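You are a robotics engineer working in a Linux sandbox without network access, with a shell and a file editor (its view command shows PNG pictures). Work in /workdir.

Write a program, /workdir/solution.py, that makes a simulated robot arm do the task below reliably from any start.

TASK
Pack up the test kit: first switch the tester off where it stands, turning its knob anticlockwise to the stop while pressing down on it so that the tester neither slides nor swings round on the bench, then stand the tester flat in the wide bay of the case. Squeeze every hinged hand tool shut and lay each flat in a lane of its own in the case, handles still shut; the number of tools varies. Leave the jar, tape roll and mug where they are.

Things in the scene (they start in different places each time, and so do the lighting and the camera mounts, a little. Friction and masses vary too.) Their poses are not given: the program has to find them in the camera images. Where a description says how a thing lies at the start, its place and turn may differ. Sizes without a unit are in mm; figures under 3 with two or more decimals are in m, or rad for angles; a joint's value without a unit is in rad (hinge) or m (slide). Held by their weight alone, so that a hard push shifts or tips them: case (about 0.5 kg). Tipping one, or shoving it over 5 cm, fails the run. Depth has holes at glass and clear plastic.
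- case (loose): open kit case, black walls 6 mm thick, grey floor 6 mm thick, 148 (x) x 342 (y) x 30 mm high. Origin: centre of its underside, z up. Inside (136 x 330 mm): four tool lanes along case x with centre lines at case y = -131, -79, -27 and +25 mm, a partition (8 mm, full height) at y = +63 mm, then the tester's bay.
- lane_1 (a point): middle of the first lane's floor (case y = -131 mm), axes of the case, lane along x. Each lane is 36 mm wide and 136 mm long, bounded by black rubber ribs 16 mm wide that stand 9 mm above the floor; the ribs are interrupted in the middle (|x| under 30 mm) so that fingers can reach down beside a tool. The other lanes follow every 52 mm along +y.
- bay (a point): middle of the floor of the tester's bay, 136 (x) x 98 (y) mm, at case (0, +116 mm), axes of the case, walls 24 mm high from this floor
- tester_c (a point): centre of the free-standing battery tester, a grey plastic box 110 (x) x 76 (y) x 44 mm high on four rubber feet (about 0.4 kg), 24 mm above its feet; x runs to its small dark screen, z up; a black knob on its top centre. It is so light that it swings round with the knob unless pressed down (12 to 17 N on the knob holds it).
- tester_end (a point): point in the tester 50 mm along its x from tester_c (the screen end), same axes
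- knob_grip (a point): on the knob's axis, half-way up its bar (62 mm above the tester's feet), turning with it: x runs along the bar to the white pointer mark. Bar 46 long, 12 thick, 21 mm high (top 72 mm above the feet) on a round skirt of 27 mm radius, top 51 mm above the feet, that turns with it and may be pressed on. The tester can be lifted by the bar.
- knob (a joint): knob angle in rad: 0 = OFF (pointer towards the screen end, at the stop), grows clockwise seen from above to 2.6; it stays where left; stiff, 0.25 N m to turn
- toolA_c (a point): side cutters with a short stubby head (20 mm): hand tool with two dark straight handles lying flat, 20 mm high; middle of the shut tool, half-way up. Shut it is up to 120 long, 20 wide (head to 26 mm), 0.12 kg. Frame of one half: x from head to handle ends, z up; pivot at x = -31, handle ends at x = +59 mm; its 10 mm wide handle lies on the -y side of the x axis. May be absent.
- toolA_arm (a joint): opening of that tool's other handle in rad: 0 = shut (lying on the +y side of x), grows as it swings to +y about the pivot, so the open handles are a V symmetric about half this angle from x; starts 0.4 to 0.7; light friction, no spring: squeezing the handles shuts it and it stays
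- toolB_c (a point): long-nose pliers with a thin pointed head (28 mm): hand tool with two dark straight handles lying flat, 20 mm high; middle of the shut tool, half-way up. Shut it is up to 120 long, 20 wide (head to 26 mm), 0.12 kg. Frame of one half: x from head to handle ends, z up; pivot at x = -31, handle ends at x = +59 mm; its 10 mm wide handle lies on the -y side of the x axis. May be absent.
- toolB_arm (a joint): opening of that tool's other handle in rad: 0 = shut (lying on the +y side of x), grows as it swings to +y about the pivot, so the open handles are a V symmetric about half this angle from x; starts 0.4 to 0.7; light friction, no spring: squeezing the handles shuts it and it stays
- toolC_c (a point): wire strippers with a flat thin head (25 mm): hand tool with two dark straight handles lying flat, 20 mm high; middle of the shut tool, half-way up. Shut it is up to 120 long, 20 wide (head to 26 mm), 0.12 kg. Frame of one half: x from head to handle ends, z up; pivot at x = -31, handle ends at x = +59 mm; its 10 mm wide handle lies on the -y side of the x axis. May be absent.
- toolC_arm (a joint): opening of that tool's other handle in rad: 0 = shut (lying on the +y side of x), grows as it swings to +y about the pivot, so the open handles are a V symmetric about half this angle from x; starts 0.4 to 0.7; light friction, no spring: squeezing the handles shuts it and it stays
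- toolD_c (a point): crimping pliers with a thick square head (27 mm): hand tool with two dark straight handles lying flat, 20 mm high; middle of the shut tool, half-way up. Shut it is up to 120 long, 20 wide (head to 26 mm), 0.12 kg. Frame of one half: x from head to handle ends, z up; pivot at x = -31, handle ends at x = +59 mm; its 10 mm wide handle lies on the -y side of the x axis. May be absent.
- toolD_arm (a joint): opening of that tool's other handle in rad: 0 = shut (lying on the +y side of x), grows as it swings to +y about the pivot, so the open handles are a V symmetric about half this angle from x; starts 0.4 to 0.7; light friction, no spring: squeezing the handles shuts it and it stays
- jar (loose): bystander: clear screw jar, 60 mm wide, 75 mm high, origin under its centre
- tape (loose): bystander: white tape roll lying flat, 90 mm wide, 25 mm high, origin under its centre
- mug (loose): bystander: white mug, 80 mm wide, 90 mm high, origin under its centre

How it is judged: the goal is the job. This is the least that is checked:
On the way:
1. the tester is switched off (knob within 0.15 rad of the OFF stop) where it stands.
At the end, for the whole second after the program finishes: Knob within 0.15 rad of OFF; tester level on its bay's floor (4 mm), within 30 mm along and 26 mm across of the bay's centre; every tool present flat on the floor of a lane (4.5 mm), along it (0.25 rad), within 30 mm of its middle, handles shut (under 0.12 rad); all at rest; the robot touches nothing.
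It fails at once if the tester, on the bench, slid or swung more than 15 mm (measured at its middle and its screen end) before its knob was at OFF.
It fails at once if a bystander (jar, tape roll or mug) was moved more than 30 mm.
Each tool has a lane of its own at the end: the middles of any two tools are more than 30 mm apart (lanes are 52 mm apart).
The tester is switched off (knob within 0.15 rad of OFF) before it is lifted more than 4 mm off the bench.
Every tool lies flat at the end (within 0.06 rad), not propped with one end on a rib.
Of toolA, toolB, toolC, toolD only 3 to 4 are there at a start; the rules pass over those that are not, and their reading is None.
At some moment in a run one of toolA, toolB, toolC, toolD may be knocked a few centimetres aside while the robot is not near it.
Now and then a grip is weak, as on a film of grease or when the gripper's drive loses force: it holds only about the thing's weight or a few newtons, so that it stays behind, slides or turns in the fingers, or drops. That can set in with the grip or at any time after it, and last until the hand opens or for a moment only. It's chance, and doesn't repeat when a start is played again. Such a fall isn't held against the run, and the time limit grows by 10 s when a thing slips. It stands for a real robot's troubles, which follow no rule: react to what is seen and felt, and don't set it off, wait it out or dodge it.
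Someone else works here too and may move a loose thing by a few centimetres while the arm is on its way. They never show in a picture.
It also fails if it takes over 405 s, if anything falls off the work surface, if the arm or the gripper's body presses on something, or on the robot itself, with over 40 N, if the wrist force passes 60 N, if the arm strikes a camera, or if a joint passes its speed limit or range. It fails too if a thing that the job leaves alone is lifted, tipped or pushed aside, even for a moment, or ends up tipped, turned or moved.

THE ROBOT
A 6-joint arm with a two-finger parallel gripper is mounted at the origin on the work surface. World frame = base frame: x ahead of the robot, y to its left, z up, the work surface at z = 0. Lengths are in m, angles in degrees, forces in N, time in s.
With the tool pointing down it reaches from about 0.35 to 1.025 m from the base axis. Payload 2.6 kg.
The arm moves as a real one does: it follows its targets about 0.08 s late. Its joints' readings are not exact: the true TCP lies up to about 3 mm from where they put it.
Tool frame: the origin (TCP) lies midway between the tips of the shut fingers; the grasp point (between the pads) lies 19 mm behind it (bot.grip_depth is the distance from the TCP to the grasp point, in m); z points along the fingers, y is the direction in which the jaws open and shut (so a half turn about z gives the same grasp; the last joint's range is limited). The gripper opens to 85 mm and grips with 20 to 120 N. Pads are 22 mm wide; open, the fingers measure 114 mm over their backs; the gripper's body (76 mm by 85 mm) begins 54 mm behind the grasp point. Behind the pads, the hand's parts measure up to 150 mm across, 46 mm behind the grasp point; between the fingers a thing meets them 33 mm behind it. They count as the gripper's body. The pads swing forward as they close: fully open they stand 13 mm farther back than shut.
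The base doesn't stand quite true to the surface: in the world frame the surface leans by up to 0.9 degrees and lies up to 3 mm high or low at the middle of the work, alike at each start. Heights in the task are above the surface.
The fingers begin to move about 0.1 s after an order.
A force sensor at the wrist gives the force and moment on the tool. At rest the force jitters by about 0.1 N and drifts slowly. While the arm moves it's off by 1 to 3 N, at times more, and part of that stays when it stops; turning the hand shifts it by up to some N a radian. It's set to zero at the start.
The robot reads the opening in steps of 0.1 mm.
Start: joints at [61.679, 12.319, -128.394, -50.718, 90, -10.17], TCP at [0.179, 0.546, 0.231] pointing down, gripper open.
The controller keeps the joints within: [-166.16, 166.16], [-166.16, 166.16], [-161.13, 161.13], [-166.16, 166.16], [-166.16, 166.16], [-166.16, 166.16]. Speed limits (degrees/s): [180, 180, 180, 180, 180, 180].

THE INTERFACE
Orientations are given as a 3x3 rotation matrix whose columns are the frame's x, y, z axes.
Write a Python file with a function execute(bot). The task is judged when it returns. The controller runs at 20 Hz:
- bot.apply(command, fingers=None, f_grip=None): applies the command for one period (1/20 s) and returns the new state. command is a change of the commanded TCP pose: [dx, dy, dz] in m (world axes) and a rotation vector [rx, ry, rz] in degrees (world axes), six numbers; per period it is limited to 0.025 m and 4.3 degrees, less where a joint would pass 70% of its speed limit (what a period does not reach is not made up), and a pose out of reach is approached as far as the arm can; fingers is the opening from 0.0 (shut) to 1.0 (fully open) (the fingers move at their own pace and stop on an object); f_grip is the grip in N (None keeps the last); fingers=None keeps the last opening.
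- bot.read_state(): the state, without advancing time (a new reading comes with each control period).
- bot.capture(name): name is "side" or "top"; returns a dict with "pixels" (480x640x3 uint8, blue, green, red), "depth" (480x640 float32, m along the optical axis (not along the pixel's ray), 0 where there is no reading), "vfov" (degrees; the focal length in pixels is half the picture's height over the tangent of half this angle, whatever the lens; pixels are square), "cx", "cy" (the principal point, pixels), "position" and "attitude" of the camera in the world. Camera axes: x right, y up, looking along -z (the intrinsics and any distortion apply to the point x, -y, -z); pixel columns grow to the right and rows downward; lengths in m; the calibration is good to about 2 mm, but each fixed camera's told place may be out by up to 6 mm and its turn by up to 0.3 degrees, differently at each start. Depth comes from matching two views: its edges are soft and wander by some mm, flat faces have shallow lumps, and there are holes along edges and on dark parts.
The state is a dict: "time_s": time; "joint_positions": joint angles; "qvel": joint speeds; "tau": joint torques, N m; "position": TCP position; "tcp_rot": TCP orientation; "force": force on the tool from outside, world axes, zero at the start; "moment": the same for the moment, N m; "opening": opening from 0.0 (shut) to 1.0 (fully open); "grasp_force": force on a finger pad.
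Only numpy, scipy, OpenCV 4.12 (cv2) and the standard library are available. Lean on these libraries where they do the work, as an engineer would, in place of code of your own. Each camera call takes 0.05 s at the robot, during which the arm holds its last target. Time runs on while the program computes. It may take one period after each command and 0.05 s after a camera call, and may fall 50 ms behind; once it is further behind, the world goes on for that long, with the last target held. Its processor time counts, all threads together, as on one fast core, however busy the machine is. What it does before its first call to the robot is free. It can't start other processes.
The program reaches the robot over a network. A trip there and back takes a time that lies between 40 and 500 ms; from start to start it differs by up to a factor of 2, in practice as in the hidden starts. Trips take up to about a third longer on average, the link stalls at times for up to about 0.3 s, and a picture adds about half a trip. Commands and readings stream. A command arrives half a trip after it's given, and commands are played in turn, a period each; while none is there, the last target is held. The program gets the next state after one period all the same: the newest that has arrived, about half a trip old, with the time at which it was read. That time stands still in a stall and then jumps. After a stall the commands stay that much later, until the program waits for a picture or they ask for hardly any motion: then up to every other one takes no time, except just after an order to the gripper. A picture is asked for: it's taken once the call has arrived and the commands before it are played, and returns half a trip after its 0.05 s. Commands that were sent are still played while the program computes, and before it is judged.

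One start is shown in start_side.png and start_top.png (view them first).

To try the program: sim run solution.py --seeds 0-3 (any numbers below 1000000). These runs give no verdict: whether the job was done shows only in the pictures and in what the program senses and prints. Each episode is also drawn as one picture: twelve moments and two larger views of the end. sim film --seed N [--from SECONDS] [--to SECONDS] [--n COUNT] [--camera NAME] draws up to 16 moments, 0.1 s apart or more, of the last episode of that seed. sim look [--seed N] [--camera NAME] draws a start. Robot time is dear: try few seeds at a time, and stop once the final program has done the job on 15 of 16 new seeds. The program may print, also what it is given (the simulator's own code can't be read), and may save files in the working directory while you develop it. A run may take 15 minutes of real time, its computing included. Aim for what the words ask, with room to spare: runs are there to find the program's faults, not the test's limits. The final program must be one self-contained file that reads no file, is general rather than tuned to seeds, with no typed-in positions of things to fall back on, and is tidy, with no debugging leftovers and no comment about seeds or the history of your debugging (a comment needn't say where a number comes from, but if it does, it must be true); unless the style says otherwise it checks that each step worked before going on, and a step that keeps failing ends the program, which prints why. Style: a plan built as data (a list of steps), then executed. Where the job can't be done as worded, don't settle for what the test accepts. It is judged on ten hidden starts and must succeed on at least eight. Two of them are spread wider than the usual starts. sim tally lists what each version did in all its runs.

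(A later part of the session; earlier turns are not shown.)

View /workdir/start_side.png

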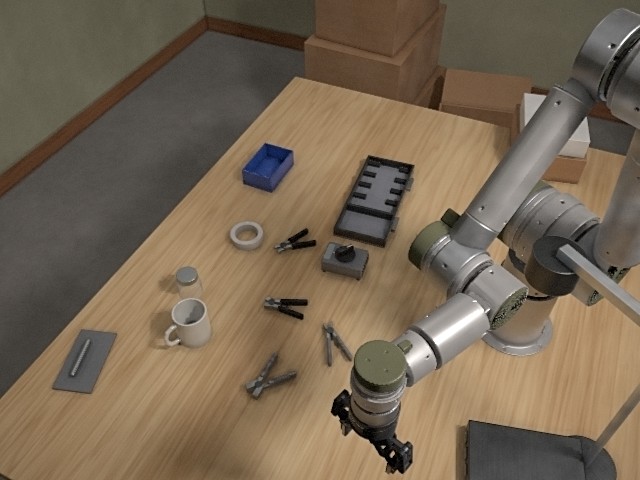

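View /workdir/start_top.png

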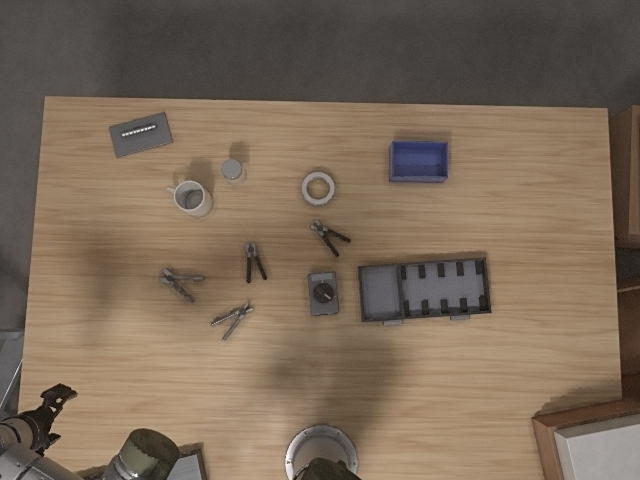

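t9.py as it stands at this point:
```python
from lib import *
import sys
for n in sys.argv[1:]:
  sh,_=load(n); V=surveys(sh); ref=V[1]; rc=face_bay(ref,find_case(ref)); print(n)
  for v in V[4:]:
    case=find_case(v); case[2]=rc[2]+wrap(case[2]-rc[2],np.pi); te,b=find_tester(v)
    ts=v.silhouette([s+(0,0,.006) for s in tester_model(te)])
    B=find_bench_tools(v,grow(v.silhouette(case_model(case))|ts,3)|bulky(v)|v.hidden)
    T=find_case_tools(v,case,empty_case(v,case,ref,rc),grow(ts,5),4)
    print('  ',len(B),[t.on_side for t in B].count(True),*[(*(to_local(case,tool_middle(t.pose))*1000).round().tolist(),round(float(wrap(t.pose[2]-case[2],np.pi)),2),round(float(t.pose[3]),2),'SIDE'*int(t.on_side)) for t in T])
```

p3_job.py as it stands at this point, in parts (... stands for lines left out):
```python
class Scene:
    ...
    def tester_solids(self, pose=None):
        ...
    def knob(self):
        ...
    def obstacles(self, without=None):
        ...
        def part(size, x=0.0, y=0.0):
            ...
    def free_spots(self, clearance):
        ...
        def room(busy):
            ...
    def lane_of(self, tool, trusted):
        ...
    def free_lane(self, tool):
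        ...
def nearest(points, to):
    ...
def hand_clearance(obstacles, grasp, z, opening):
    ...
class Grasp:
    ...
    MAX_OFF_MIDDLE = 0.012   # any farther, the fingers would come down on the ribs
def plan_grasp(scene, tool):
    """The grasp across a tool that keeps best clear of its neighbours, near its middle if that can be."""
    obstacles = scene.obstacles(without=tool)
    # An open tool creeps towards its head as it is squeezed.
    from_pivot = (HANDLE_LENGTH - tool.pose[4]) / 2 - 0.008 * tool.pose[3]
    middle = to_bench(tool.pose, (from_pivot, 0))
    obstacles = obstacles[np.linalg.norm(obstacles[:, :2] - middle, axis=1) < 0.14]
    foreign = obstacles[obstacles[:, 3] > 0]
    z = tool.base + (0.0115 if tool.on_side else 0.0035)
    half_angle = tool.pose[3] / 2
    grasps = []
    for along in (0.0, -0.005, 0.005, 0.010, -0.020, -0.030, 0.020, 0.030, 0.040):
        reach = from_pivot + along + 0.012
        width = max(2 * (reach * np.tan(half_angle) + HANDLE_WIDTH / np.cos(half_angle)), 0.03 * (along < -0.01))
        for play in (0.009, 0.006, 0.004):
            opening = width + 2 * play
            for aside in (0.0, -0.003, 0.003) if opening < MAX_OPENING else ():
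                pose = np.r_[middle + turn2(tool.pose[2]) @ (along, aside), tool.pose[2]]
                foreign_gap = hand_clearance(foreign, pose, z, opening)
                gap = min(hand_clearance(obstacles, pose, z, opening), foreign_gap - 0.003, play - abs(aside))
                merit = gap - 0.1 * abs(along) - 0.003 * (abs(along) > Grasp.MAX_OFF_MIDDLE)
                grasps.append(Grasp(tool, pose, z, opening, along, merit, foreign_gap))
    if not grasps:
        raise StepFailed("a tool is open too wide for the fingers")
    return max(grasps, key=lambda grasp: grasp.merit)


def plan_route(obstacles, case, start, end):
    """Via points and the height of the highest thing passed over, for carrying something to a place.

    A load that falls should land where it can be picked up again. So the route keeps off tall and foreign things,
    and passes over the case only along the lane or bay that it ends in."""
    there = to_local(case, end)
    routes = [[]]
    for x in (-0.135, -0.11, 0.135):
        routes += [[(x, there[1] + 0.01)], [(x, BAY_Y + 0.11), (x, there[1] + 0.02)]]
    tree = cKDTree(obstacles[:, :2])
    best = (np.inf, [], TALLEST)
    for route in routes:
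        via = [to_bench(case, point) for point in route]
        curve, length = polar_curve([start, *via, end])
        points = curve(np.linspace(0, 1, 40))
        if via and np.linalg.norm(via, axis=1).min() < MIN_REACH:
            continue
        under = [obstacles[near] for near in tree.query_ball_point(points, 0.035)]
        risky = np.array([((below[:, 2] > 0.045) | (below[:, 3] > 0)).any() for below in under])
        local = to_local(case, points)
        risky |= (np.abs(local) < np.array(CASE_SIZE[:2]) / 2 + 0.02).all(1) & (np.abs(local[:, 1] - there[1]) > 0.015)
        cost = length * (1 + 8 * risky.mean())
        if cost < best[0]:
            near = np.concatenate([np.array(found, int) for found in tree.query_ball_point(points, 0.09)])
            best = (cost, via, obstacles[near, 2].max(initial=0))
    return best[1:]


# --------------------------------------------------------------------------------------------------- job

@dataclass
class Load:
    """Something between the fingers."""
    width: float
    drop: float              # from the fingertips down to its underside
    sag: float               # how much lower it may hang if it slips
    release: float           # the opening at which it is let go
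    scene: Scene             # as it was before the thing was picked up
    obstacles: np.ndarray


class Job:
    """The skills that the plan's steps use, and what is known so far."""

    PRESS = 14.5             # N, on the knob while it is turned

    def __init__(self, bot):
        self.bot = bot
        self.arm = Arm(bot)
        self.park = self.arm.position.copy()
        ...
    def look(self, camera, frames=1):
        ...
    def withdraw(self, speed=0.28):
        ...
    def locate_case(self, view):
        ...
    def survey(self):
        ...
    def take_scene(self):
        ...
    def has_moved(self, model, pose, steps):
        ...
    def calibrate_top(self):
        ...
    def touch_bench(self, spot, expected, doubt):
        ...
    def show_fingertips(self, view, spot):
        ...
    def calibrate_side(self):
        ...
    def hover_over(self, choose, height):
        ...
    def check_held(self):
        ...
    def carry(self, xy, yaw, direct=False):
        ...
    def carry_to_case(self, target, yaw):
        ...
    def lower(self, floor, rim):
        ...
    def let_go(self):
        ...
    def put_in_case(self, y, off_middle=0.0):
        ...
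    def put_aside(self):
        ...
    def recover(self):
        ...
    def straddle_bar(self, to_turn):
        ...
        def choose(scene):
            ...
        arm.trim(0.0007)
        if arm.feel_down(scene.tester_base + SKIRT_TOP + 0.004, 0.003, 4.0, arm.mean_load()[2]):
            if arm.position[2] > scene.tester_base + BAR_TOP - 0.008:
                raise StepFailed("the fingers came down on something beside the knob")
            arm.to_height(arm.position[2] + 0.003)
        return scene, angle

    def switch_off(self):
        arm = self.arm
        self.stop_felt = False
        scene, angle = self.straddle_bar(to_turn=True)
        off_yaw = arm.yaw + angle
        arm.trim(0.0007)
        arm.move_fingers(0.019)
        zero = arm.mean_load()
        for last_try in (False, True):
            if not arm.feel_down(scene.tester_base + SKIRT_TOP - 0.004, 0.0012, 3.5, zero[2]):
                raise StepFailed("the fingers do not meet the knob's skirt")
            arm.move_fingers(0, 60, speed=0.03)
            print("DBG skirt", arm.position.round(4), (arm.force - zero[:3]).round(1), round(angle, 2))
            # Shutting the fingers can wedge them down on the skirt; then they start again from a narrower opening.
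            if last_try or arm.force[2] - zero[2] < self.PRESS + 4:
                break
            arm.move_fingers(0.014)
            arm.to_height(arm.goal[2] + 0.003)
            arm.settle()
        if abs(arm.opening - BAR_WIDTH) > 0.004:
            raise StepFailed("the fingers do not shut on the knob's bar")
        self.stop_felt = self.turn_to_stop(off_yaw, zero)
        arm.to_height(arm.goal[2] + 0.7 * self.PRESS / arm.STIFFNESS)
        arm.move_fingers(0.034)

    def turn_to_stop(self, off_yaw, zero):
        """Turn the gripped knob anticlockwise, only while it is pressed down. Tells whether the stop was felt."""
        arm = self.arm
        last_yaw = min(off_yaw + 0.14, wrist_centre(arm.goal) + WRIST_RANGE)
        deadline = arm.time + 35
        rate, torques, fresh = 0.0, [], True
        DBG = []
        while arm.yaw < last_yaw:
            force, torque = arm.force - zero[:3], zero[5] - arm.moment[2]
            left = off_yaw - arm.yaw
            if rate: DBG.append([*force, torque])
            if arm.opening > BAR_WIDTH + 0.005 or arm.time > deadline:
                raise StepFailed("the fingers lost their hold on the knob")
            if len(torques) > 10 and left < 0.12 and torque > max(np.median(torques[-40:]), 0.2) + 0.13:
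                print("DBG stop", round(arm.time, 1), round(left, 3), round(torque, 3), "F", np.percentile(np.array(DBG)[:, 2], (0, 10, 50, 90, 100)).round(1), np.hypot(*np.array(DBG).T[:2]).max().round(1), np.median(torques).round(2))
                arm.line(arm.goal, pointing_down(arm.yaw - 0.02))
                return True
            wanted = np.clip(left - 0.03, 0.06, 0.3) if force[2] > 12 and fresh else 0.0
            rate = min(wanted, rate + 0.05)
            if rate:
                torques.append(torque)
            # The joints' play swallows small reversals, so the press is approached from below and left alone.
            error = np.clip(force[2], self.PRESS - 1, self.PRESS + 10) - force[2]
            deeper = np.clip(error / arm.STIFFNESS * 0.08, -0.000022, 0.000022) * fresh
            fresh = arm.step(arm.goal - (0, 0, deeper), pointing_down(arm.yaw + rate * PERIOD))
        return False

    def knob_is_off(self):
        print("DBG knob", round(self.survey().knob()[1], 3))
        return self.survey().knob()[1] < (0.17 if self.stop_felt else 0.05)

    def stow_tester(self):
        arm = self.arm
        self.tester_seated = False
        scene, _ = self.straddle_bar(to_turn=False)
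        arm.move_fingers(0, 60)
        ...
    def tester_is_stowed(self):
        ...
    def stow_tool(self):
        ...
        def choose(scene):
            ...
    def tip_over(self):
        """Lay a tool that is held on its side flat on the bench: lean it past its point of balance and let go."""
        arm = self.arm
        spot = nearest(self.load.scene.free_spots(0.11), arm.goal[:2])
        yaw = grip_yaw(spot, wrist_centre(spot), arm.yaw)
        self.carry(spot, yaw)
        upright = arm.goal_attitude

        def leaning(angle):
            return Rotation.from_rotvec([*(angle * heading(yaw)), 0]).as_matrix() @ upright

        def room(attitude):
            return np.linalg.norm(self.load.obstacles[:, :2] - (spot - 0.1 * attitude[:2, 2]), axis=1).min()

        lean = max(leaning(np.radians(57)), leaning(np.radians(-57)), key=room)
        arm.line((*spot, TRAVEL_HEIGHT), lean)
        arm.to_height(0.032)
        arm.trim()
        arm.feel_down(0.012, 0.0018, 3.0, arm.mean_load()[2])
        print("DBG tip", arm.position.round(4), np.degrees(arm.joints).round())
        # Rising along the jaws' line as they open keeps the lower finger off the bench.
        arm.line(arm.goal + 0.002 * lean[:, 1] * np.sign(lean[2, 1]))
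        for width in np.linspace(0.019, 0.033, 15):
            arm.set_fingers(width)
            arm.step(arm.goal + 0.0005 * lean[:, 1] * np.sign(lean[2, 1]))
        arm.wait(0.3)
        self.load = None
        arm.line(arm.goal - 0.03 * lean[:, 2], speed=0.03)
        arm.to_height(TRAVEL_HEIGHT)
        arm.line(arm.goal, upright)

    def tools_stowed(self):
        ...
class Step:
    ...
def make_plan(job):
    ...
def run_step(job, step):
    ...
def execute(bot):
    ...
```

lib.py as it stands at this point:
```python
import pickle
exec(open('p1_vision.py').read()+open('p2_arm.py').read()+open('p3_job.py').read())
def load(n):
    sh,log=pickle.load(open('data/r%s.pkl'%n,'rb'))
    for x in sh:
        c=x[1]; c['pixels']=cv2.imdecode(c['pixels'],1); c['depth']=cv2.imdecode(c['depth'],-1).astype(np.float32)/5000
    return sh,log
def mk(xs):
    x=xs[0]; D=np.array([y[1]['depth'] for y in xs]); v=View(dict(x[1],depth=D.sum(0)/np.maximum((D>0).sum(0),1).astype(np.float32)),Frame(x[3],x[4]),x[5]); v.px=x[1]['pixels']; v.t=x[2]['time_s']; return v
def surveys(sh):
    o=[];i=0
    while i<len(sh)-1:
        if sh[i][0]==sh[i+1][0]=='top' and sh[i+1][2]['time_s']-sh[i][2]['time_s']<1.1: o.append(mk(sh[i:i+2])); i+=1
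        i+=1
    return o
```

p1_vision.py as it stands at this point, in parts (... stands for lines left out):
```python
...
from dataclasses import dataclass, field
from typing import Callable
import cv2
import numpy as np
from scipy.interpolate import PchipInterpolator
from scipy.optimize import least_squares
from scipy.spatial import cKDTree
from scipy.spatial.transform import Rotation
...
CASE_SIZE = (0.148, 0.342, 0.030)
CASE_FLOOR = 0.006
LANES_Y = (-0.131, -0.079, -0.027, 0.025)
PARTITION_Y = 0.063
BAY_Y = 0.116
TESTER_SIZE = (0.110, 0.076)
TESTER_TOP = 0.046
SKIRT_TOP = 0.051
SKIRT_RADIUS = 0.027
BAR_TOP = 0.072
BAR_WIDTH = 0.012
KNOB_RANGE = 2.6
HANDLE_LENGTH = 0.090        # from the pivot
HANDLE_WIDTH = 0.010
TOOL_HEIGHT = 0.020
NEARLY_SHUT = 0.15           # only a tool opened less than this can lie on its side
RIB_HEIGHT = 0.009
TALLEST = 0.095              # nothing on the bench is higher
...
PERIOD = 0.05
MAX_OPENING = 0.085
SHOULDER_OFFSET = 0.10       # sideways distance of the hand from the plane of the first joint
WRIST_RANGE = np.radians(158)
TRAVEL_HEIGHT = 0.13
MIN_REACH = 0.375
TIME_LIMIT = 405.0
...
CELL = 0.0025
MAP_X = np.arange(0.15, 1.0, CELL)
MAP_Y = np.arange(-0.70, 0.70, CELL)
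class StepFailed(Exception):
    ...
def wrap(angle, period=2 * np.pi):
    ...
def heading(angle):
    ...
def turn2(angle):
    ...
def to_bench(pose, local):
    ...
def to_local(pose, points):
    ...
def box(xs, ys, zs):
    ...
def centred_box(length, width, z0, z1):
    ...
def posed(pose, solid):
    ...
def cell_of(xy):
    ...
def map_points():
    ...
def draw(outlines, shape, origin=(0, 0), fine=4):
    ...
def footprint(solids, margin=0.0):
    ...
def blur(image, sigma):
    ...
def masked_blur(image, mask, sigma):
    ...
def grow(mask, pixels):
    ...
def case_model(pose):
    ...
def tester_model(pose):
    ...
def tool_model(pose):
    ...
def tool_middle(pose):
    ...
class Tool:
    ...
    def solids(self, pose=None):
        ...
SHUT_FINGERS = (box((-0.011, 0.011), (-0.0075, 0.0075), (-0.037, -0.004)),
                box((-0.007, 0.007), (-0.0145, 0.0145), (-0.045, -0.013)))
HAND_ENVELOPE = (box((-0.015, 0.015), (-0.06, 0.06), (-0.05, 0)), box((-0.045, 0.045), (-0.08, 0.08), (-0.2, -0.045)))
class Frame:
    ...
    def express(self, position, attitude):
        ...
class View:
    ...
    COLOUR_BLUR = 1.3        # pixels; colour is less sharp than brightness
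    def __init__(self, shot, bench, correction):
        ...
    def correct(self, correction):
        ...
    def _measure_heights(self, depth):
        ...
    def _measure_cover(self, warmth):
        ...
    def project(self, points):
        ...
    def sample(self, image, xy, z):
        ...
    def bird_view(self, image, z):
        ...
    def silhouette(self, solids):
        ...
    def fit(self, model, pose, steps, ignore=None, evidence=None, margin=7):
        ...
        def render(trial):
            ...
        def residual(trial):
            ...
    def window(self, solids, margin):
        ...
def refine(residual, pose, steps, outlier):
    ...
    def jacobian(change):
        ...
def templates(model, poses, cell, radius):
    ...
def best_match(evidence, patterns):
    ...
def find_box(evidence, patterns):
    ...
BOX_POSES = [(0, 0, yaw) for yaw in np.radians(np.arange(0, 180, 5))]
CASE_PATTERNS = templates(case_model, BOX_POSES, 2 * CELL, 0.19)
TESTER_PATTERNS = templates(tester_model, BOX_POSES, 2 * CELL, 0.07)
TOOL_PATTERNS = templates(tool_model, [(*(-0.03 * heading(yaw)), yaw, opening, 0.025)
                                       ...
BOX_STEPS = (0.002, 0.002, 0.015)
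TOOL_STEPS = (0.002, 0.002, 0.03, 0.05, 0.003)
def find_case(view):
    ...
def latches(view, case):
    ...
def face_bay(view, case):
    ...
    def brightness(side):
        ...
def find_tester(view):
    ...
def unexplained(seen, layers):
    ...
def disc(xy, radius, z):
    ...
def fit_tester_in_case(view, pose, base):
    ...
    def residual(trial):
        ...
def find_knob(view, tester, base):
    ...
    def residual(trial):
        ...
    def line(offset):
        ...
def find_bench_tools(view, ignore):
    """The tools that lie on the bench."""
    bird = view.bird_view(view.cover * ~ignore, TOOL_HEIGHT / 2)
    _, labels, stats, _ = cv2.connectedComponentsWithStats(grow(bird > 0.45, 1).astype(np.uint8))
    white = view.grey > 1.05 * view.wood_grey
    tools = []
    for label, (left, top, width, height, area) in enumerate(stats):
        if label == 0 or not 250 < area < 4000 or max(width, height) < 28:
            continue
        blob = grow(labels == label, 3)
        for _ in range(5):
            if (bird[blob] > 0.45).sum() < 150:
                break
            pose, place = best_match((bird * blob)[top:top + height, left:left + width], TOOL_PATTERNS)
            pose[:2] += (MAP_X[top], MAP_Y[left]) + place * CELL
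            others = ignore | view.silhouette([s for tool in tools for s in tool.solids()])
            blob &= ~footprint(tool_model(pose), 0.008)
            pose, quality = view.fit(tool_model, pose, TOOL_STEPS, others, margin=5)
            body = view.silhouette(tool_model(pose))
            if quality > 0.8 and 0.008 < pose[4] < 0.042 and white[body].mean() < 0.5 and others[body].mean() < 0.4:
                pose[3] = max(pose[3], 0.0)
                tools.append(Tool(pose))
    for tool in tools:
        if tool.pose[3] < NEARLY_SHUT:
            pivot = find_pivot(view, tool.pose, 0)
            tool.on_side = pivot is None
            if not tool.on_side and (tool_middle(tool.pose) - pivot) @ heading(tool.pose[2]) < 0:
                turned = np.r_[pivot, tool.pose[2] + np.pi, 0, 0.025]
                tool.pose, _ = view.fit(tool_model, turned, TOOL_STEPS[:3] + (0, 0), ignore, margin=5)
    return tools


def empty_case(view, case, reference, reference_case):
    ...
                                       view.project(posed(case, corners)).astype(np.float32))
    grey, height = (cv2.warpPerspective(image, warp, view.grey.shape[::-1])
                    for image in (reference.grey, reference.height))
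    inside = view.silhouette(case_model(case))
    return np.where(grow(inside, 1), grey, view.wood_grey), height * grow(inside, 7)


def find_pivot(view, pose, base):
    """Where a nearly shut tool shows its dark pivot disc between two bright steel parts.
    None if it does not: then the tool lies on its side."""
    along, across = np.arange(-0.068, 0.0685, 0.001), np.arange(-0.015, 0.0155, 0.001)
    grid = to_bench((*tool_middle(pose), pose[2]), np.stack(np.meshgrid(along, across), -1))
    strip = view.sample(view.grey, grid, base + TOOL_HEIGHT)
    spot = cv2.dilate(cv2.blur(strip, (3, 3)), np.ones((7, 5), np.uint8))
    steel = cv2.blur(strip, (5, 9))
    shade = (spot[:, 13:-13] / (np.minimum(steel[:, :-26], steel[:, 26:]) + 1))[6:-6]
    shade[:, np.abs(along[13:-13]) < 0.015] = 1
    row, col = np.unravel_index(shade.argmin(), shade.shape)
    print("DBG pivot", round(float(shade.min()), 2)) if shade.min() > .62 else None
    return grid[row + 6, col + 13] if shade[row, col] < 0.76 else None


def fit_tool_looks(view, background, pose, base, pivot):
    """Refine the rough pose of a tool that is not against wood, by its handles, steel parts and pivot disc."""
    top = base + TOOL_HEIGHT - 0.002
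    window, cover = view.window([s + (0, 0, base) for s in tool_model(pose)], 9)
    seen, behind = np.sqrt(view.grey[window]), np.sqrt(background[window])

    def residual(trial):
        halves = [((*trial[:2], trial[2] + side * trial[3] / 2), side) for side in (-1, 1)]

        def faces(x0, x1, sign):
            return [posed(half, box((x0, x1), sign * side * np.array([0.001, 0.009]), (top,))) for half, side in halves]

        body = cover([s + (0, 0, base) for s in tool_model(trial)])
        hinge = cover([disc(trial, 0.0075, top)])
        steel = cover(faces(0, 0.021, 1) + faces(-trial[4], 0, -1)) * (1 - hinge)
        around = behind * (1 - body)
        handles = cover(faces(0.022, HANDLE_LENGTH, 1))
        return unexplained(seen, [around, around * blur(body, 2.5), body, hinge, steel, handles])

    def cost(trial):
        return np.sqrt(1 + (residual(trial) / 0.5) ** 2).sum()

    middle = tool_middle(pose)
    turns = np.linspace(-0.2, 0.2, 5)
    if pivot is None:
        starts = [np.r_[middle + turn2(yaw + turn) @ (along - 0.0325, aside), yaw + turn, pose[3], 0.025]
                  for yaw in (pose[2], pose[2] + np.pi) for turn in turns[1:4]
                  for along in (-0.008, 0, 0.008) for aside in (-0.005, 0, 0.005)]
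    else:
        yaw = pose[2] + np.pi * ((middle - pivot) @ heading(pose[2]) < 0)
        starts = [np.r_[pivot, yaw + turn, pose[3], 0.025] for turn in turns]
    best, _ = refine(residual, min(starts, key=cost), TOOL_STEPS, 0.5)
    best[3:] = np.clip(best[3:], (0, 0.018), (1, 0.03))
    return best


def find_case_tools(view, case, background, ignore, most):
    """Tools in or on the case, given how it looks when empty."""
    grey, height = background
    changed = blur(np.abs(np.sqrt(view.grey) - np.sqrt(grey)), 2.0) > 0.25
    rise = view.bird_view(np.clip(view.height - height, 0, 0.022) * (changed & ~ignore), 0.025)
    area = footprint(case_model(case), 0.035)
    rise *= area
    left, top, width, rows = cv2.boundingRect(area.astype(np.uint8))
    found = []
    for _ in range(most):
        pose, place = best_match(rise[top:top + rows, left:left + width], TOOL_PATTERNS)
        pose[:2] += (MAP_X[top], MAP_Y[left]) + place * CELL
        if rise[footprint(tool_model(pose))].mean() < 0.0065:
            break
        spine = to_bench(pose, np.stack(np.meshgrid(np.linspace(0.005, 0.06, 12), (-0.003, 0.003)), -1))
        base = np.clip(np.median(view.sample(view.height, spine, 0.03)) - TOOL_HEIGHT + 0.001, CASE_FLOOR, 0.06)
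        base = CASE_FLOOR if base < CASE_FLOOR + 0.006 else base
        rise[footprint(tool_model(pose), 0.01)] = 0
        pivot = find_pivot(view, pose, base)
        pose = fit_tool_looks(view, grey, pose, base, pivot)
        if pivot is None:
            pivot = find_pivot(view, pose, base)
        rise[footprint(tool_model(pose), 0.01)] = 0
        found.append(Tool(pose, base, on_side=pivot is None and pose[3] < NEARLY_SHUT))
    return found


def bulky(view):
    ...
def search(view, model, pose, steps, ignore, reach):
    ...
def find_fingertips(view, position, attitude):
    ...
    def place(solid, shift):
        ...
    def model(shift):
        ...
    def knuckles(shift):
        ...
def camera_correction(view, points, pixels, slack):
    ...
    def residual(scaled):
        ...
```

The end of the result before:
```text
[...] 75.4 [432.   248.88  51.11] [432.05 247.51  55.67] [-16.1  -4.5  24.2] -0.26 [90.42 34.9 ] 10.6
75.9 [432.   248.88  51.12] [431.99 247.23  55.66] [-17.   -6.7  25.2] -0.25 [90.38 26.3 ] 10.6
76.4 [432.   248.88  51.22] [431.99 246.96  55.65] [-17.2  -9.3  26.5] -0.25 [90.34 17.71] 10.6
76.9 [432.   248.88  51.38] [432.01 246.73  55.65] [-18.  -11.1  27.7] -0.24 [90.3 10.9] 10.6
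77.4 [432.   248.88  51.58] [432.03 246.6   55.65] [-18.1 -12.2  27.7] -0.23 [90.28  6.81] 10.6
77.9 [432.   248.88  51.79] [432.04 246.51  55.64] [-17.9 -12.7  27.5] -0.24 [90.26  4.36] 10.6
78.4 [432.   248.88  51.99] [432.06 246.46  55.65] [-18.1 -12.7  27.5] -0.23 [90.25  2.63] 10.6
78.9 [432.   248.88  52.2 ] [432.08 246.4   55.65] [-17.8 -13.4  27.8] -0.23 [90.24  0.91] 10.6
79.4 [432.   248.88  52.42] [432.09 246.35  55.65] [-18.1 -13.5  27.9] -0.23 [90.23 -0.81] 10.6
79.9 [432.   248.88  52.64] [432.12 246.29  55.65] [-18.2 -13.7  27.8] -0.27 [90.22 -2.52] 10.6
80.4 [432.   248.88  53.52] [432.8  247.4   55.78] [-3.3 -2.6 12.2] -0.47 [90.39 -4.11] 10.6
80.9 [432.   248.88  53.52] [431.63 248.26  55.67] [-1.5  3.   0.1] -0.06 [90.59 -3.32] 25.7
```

```bash
cd /workdir; python3 - <<'E'
def rep(a,b):
    global s
    assert a in s,a
    s=s.replace(a,b)
s=open('p3_job.py').read()
a=s.index("    def switch_off("); b=s.index("    def knob_is_off")
s=s[:a]+'''    def switch_off(self):
        arm = self.arm
        self.stop_felt = False
        scene, angle = self.straddle_bar(to_turn=True)
        skirt, off_yaw = scene.tester_base + SKIRT_TOP, arm.yaw + angle
        for _ in range(5):
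            arm.move_fingers(0.018)
            arm.trim(0.0006)
            zero = arm.mean_load()
            if not arm.feel_down(skirt - 0.004, 0.0012, 3.5, zero[2]):
                raise StepFailed("the fingers do not meet the knob's skirt")
            arm.move_fingers(0, 60, speed=0.03)
            print("DBG skirt", round(arm.time, 1), arm.position.round(4), (arm.force - zero[:3]).round(1), round(off_yaw - arm.yaw, 2))
            if abs(arm.opening - BAR_WIDTH) > 0.004:
                raise StepFailed("the fingers do not shut on the knob's bar")
            if self.turn_knob(off_yaw, zero):
                arm.to_height(arm.goal[2] + 0.7 * self.PRESS / arm.STIFFNESS)
                return arm.move_fingers(0.034)
            # The knob has pulled the hand towards its true axis: take hold again there.
            arm.settle()
            axis = arm.position[:2]
            arm.set_fingers(0.018)
            arm.wait(0.25)
            arm.line((*axis, skirt + 0.004))
        raise StepFailed("the hand keeps jamming on the knob")

    def turn_knob(self, off_yaw, zero):
        """Turn the gripped knob anticlockwise, only while it is pressed down, until its stop is felt or is overdue.
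        Returns False if the hand, being off the knob's axis, begins to jam before that."""
        arm = self.arm
        last_yaw = min(off_yaw + 0.14, wrist_centre(arm.goal) + WRIST_RANGE)
        deadline = arm.time + 35
        rate, torques, fresh = 0.0, [], True
        DBG = []
        while arm.yaw < last_yaw:
            press, torque = arm.force[2] - zero[2], zero[5] - arm.moment[2]
            left = off_yaw - arm.yaw
            if rate: DBG.append([*(arm.force - zero[:3]), torque])
            if arm.opening > BAR_WIDTH + 0.005 or arm.time > deadline:
                raise StepFailed("the fingers lost their hold on the knob")
            if press > self.PRESS + (6 if left > 0.25 else 11):
                return False
            if len(torques) > 10 and left < 0.12 and torque > max(np.median(torques[-40:]), 0.2) + 0.13:
                print("DBG stop", round(arm.time, 1), round(left, 3), round(torque, 3), "F", np.percentile(np.array(DBG)[:, 2], (0, 10, 50, 90, 100)).round(1), np.hypot(*np.array(DBG).T[:2]).max().round(1), np.median(torques).round(2))
                arm.line(arm.goal, pointing_down(arm.yaw - 0.02))
                self.stop_felt = True
                break
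            rate = min(np.clip(left - 0.03, 0.06, 0.3), rate + 0.05) if press > 12 and fresh else 0.0
            if rate:
                torques.append(torque)
            # The joints' play swallows small reversals, so the press is only ever approached from below.
            deeper = np.clip((self.PRESS - press) / arm.STIFFNESS * 0.08, 0, 0.000025) * fresh
            fresh = arm.step(arm.goal - (0, 0, deeper), pointing_down(arm.yaw + rate * PERIOD))
        return True

'''+s[b:]
rep("PRESS = 14.5 ","PRESS = 14.0 ")
a=s.index("        # Rising along the jaws"); b=s.index("        arm.to_height(TRAVEL_HEIGHT)\n        arm.line(arm.goal, upright)")
s=s[:a]+'''        # The hand rises as much as the lower finger sinks in opening; drawn back, the upper one finishes the roll.
        arm.line(arm.goal + 0.003 * lean[:, 1] * np.sign(lean[2, 1]))
        arm.move_fingers(arm.opening + 0.004, speed=0.02)
        self.load = None
        arm.line(arm.goal - 0.035 * lean[:, 2] * (1, 1, 0), speed=0.015)
'''+s[b:]
rep("np.radians(57)), leaning(np.radians(-57))","np.radians(56)), leaning(np.radians(-56))")
rep("arm.to_height(0.032)","arm.to_height(0.027)")
rep("z = tool.base + (0.0115 if","z = tool.base + (0.0125 if")
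open('p3_job.py','w').write(s)

s=open('p1_vision.py').read()
a=s.index("def find_pivot"); b=s.index("def fit_tool_looks")
s=s[:a]+'''def find_pivot(view, pose, base, aside):
    """Where a nearly shut tool shows its dark pivot disc between two bright steel parts, up to some mm aside from
    its axis. None if it does not: then the tool lies on its side."""
    along, across = np.arange(-68, 69) * 0.001, np.arange(-aside - 5, aside + 6) * 0.001
    grid = to_bench((*tool_middle(pose), pose[2]), np.stack(np.meshgrid(along, across), -1))
    strip = view.sample(view.grey, grid, base + TOOL_HEIGHT)
    brightest = cv2.dilate(cv2.blur(strip, (3, 3)), np.ones((7, 5), np.uint8))
    steel = (cv2.blur(strip, (5, 9)) + brightest) / 2
    shade = (brightest[:, 13:-13] / (np.minimum(steel[:, :-26], steel[:, 26:]) + 1))[5:-5]
    shade[:, np.abs(np.abs(along[13:-13]) - 0.032) > 0.017] = 1
    row, col = np.unravel_index(shade.argmin(), shade.shape)
    print("DBG pivot", aside, round(float(shade.min()), 2)) if shade.min() > .62 else None
    return grid[row + 5, col + 13] if shade[row, col] < 0.76 else None


'''+s[b:]
rep('''        pivot = find_pivot(view, pose, base)
        pose = fit_tool_looks(view, grey, pose, base, pivot)
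        if pivot is None:
            pivot = find_pivot(view, pose, base)
''','''        pose = fit_tool_looks(view, grey, pose, base, find_pivot(view, pose, base, 9))
        on_side = pose[3] < NEARLY_SHUT and find_pivot(view, pose, base, 3) is None
''')
rep("on_side=pivot is None and pose[3] < NEARLY_SHUT","on_side")
rep("find_pivot(view, tool.pose, 0)","find_pivot(view, tool.pose, 0, 4)")
open('p1_vision.py','w').write(s)
E
cp data/r1928.pkl data/r1928b.pkl; OPENBLAS_NUM_THREADS=1 python3 t9.py 8817 2360 1928 2969 3266| grep -v "pivot 9" | cut -c1-150
```

```bash
cd /workdir; mk(){ cat p1_vision.py p2_arm.py p3_job.py rec.py hook.py > $1.py; echo "HOOK = Hook($2)" >> $1.py; }
for f in fC fD; do mk $f "{}"; cat roll.py short.py >> $f.py; echo NSTEPS=8 >> $f.py; done; rm fA.log fB.log
set -- 11 8; for f in fC fD; do sim run $f.py --seeds $1 > $f.log 2>&1 & shift; done; wait; cat f?.log | grep -v "DBG cam\|pivot 9"
```

```text
8817
   4 0
   3 0 (-26.0, -140.0, 0.04, 0.0, '')
   3 0 (5.0, -130.0, -0.03, 0.0, '')
DBG pivot 4 0.92
   3 1 (4.0, -128.0, 0.03, 0.01, '')
DBG pivot 3 0.9
   2 0 (2.0, -79.0, -0.03, 0.0, 'SIDE') (5.0, -129.0, -0.03, 0.0, '')
DBG pivot 3 0.9
   1 0 (3.0, -79.0, -0.04, 0.0, 'SIDE') (5.0, -129.0, -0.03, 0.0, '') (1.0, -26.0, -0.0, 0.01, '')
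DBG pivot 3 0.89
   0 0 (3.0, -79.0, -0.03, 0.0, 'SIDE') (3.0, 26.0, -0.03, 0.0, '') (5.0, -129.0, -0.03, 0.0, '') (1.0, -26.0, -0.0, 0.01, '')
2360
DBG pivot 4 0.78
   4 1
DBG pivot 4 0.79
   3 1 (-3.0, -129.0, 0.01, 0.01, '')
DBG pivot 4 0.8
   3 1 (-3.0, -129.0, 0.03, 0.0, '')
DBG pivot 4 0.81
DBG pivot 3 0.62
   2 1 (-3.0, -78.0, -0.0, 0.02, '') (-3.0, -129.0, 0.03, 0.0, '')
   2 0 (-4.0, -78.0, -0.01, 0.02, '') (-3.0, -130.0, 0.04, 0.0, '')
DBG pivot 3 0.66
DBG pivot 3 0.62
   1 0 (-1.0, -26.0, -0.01, 0.02, '') (-3.0, -80.0, -0.0, 0.0, '') (-2.0, -129.0, 0.02, 0.0, '')
DBG pivot 3 0.67
   0 0 (-1.0, -26.0, -0.01, 0.01, '') (-3.0, -80.0, -0.0, 0.0, '') (-3.0, -130.0, 0.04, 0.0, '') (4.0, 25.0, -0.04, 0.0, '')
1928
DBG pivot 4 0.9
   4 1
DBG pivot 4 0.8
   4 1
DBG pivot 4 0.78
   4 1
DBG pivot 4 0.87
   4 1
2969
   3 0 (-0.0, -130.0, 0.02, 0.0, '')
   2 0 (2.0, -78.0, -0.02, 0.01, '') (-0.0, -129.0, 0.02, 0.0, '')
   1 0 (2.0, -78.0, -0.02, 0.01, '') (-0.0, -129.0, 0.02, 0.0, '') (3.0, -26.0, -0.04, 0.0, '')
DBG pivot 3 0.63
   0 0 (2.0, -78.0, -0.02, 0.01, '') (3.0, -26.0, -0.04, 0.0, '') (-0.0, -129.0, 0.02, 0.0, '') (1.0, 26.0, 0.0, 0.01, '')
3266
   3 0 (6.0, -127.0, 0.02, 0.01, '')
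   2 0 (-1.0, -79.0, -0.02, 0.01, '') (6.0, -127.0, 0.02, 0.02, '')
   1 0 (-1.0, -79.0, -0.03, 0.01, '') (5.0, -127.0, 0.02, 0.02, '') (4.0, -28.0, -0.06, 0.02, '')
   0 0 (-1.0, -79.0, -0.02, 0.0, '') (2.0, 24.0, -0.0, 0.0, '') (5.0, -28.0, -0.05, 0.03, '') (6.0, -127.0, 0.02, 0.01, '')
```

```text
seed 11: ran (293.68 s, 9.56 s of it while the program computed)
  peaks (forces smoothed over 0.04 s; joint_speed as a share of its limit): {'wrist_N': 24.25, 'joint_speed': 0.45}; upsets: ['toolC knocked at 23.3 s']
  printed:
    DBG survey 0.7 [ 0.439 -0.314  6.171] [0.5559 0.2783 2.8163] 0.0 bench 3 [] side 0
    DBG survey 39.5 [ 0.445 -0.314  6.167] [0.5639 0.278  2.8331] 0.0 bench 3 [] side 0
    DBG knob 1.649
    DBG skirt 57.4 [0.5647 0.2778 0.0513] [-2.3 -1.   7.3] 1.65
    DBG stop 68.3 -0.028 0.363 F [12.  13.9 17.1 19.2 19.8] 17.1 0.23
    DBG survey 72.8 [ 0.445 -0.314  6.166] [0.5664 0.2795 2.8409] 0.0 bench 3 [] side 0
    DBG knob 0.036
    DBG down 94.3 True -0.0001 0.0105
    DBG survey 100.6 [ 0.445 -0.315  6.164] [ 0.4596 -0.1967  3.0102] 0.006 bench 3 [] side 0
    DBG grasp 103.1 [0.507 0.483 4.021 0.611 0.018] 0.066 0.0 0.009 inf
    DBG tip [0.5585 0.3204 0.0159] [  37.   52. -108.  -47.   38.   28.]
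    DBG pivot 4 0.71
    DBG survey 126.7 [ 0.445 -0.315  6.164] [ 0.4595 -0.1967  3.0075] 0.006 bench 3 [] side 0
    DBG grasp 129.9 [0.476 0.131 1.666 0.639 0.019] 0.067 0.0 0.009 inf
    DBG down 152.1 True 0.0007 0.0188
    DBG pivot 4 0.72
    DBG survey 159.6 [ 0.445 -0.315  6.164] [ 0.4594 -0.1966  3.0026] 0.006 bench 2 [(0, [0.0, 4.0], 0.02, 0.06, 0.006)] side 0
    DBG grasp 163.4 [0.532 0.014 3.101 0.455 0.018] 0.059 0.0 0.009 inf
    DBG down 184.3 True 0.0006 0.0188
    DBG pivot 4 0.72
    DBG survey 191.3 [ 0.445 -0.315  6.164] [ 0.4595 -0.1967  3.0104] 0.006 bench 1 [(1, [2.0, 3.0], 3.1, 0.05, 0.006), (0, [0.0, 2.0], -0.02, 0.0, 0.006)] side 0
    DBG grasp 194.2 [0.588 0.334 3.5   0.    0.025] 0.038 0.0 0.009 0.063
    DBG down 219.9 True -0.0011 0.0192
    DBG survey 226.7 [ 0.445 -0.315  6.164] [ 0.4596 -0.1967  3.01  ] 0.006 bench 0 [(1, [0.0, 2.0], -3.12, 0.01, 0.006), (None, [13.0, -12.0], -3.13, 0.0, 0.006), (0, [-0.0, 3.0], 0.02, 0.07, 0.006)] side 0
    DBG grasp 231.7 [ 0.492 -0.332  3.038  0.     0.018] 0.038 0.005 0.0085 inf
    238 s, stow tool 3: the fingers came down on something beside the tool
    DBG survey 243.3 [ 0.445 -0.315  6.164] [ 0.4596 -0.1966  3.0092] 0.006 bench 0 [(1, [-1.0, 2.0], -3.12, 0.0, 0.006), (0, [0.0, 3.0], 0.02, 0.06, 0.006), (None, [2.0, -12.0], 3.11, 0.0, 0.006)] side 0
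    DBG grasp 248.4 [ 0.475 -0.332  2.99   0.     0.03 ] 0.038 0.0 0.009 inf
    253 s, stow tool 3: the fingers came down on something beside the tool
    DBG pivot 3 0.79
    DBG survey 258.7 [ 0.445 -0.315  6.167] [ 0.4597 -0.1969  3.0079] 0.006 bench 0 [(1, [-1.0, 2.0], -3.12, 0.0, 0.006), (0, [0.0, 3.0], 0.04, 0.06, 0.006), (None, [10.0, -23.0], -3.06, 0.0, 0.006)] side 1
    DBG grasp 263.7 [ 0.486 -0.34   9.386  0.     0.025] 0.038 0.0 0.009 inf
    DBG tip [ 0.6329 -0.3526  0.0132] [ -53.   55. -103.  -46.  143.  -27.]
    DBG survey 290.4 [ 0.445 -0.315  6.167] [ 0.4598 -0.1969  3.0069] 0.006 bench 1 [(1, [-0.0, 2.0], -3.12, 0.0, 0.006), (0, [0.0, 3.0], 0.04, 0.06, 0.006)] side 0
    Stopped: could not stow tool 3: the pictures do not show it done
    saved data/r3971.pkl
seed 11 drawn, picture: /workdir/pics/film_29_11.png
1 run
seed 8: ran (325.41 s, 10.72 s of it while the program computed)
  peaks (forces smoothed over 0.04 s; joint_speed as a share of its limit): {'wrist_N': 40.24, 'joint_speed': 0.59}; upsets: ['tester was moved 16 mm at 3.9 s', 'toolD knocked at 30.4 s']
  printed:
    DBG survey 0.9 [ 0.488 -0.222  0.065] [0.4236 0.2354 0.3388] 0.0 bench 4 [] side 0
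    DBG survey 46.7 [ 0.488 -0.221  0.065] [0.4325 0.2495 0.3303] 0.0 bench 4 [] side 0
    DBG knob 1.201
    DBG skirt 63.4 [0.4318 0.2482 0.051 ] [-21.9 -12.2  31.5] 1.2
    DBG skirt 69.2 [0.4321 0.2486 0.0512] [-1.2  0.7 11.5] 1.2
    DBG skirt 79.5 [0.4324 0.2478 0.0512] [-5.  -3.6 15.9] 0.86
    DBG skirt 87.4 [0.4323 0.2471 0.0512] [-7.2 -1.1 16.9] 0.36
    DBG stop 91.5 -0.051 0.377 F [16.9 17.2 18.2 18.4 18.6] 10.0 0.24
    DBG survey 96.0 [ 0.488 -0.221  0.065] [0.434  0.2508 0.3612] 0.0 bench 4 [] side 0
    DBG knob -0.038
    DBG down 118.9 True -0.0002 0.0105
    DBG survey 125.1 [ 0.488 -0.222  0.063] [ 0.4799 -0.1037  0.0548] 0.006 bench 4 [] side 0
    DBG grasp 128.4 [0.429 0.073 1.145 0.493 0.018] 0.061 0.0 0.009 inf
    DBG tip [0.4103 0.2672 0.0161] [  43.   45. -130.  -57.   40.   34.]
    DBG pivot 4 0.83
    DBG survey 151.4 [ 0.488 -0.222  0.063] [ 0.4799 -0.1038  0.0544] 0.006 bench 4 [] side 1
    DBG grasp 154.3 [0.377 0.261 0.337 0.028 0.018] 0.039 0.0 0.009 inf
    DBG tip [0.3579 0.388  0.0155] [  56.   47. -125.  -55.   39.   32.]
    DBG survey 177.8 [ 0.488 -0.222  0.063] [ 0.48   -0.1037  0.0564] 0.006 bench 4 [] side 0
    DBG grasp 180.5 [0.328 0.373 6.892 0.    0.025] 0.038 0.0 0.009 inf
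    DBG down 206.7 True 0.0007 0.0188
    DBG survey 213.9 [ 0.488 -0.221  0.064] [ 0.4798 -0.1037  0.0548] 0.006 bench 3 [(0, [0.0, 2.0], 0.01, 0.0, 0.006)] side 0
    DBG grasp 217.7 [0.533 0.082 4.205 0.551 0.021] 0.062 0.0 0.009 inf
    DBG down 240.9 True 0.0011 0.0188
    DBG survey 247.9 [ 0.488 -0.221  0.063] [ 0.4799 -0.1037  0.0558] 0.006 bench 2 [(0, [0.0, 2.0], -0.0, 0.0, 0.006), (1, [-1.0, 1.0], -3.13, 0.01, 0.006)] side 0
    DBG grasp 250.9 [0.542 0.38  5.091 0.494 0.019] 0.061 0.0 0.009 0.04
    DBG down 278.4 True 0.0 0.0188
    DBG survey 285.2 [ 0.488 -0.221  0.063] [ 0.4799 -0.1037  0.0544] 0.006 bench 1 [(0, [0.0, 2.0], -0.02, 0.0, 0.006), (1, [-1.0, 1.0], -3.13, 0.01, 0.006), (2, [2.0, 3.0], 3.09, 0.02, 0.006)] side 0
    DBG grasp 288.9 [0.65  0.199 3.899 0.563 0.026] 0.062 0.0 0.009 0.09
    DBG down 315.8 True -0.0 0.0188
    DBG survey 322.3 [ 0.488 -0.221  0.063] [ 0.4798 -0.1036  0.0554] 0.006 bench 0 [(0, [1.0, 2.0], -0.03, 0.0, 0.006), (2, [2.0, 3.0], 3.08, 0.03, 0.006), (1, [-1.0, 1.0], -3.13, 0.02, 0.006), (3, [-1.0, 1.0], -3.13, 0.02, 0.006)] side 0
    Packed the tester and 4 tools in 322 s
    saved data/r1928.pkl
seed 8 drawn, picture: /workdir/pics/film_28_8.png
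1 run
```

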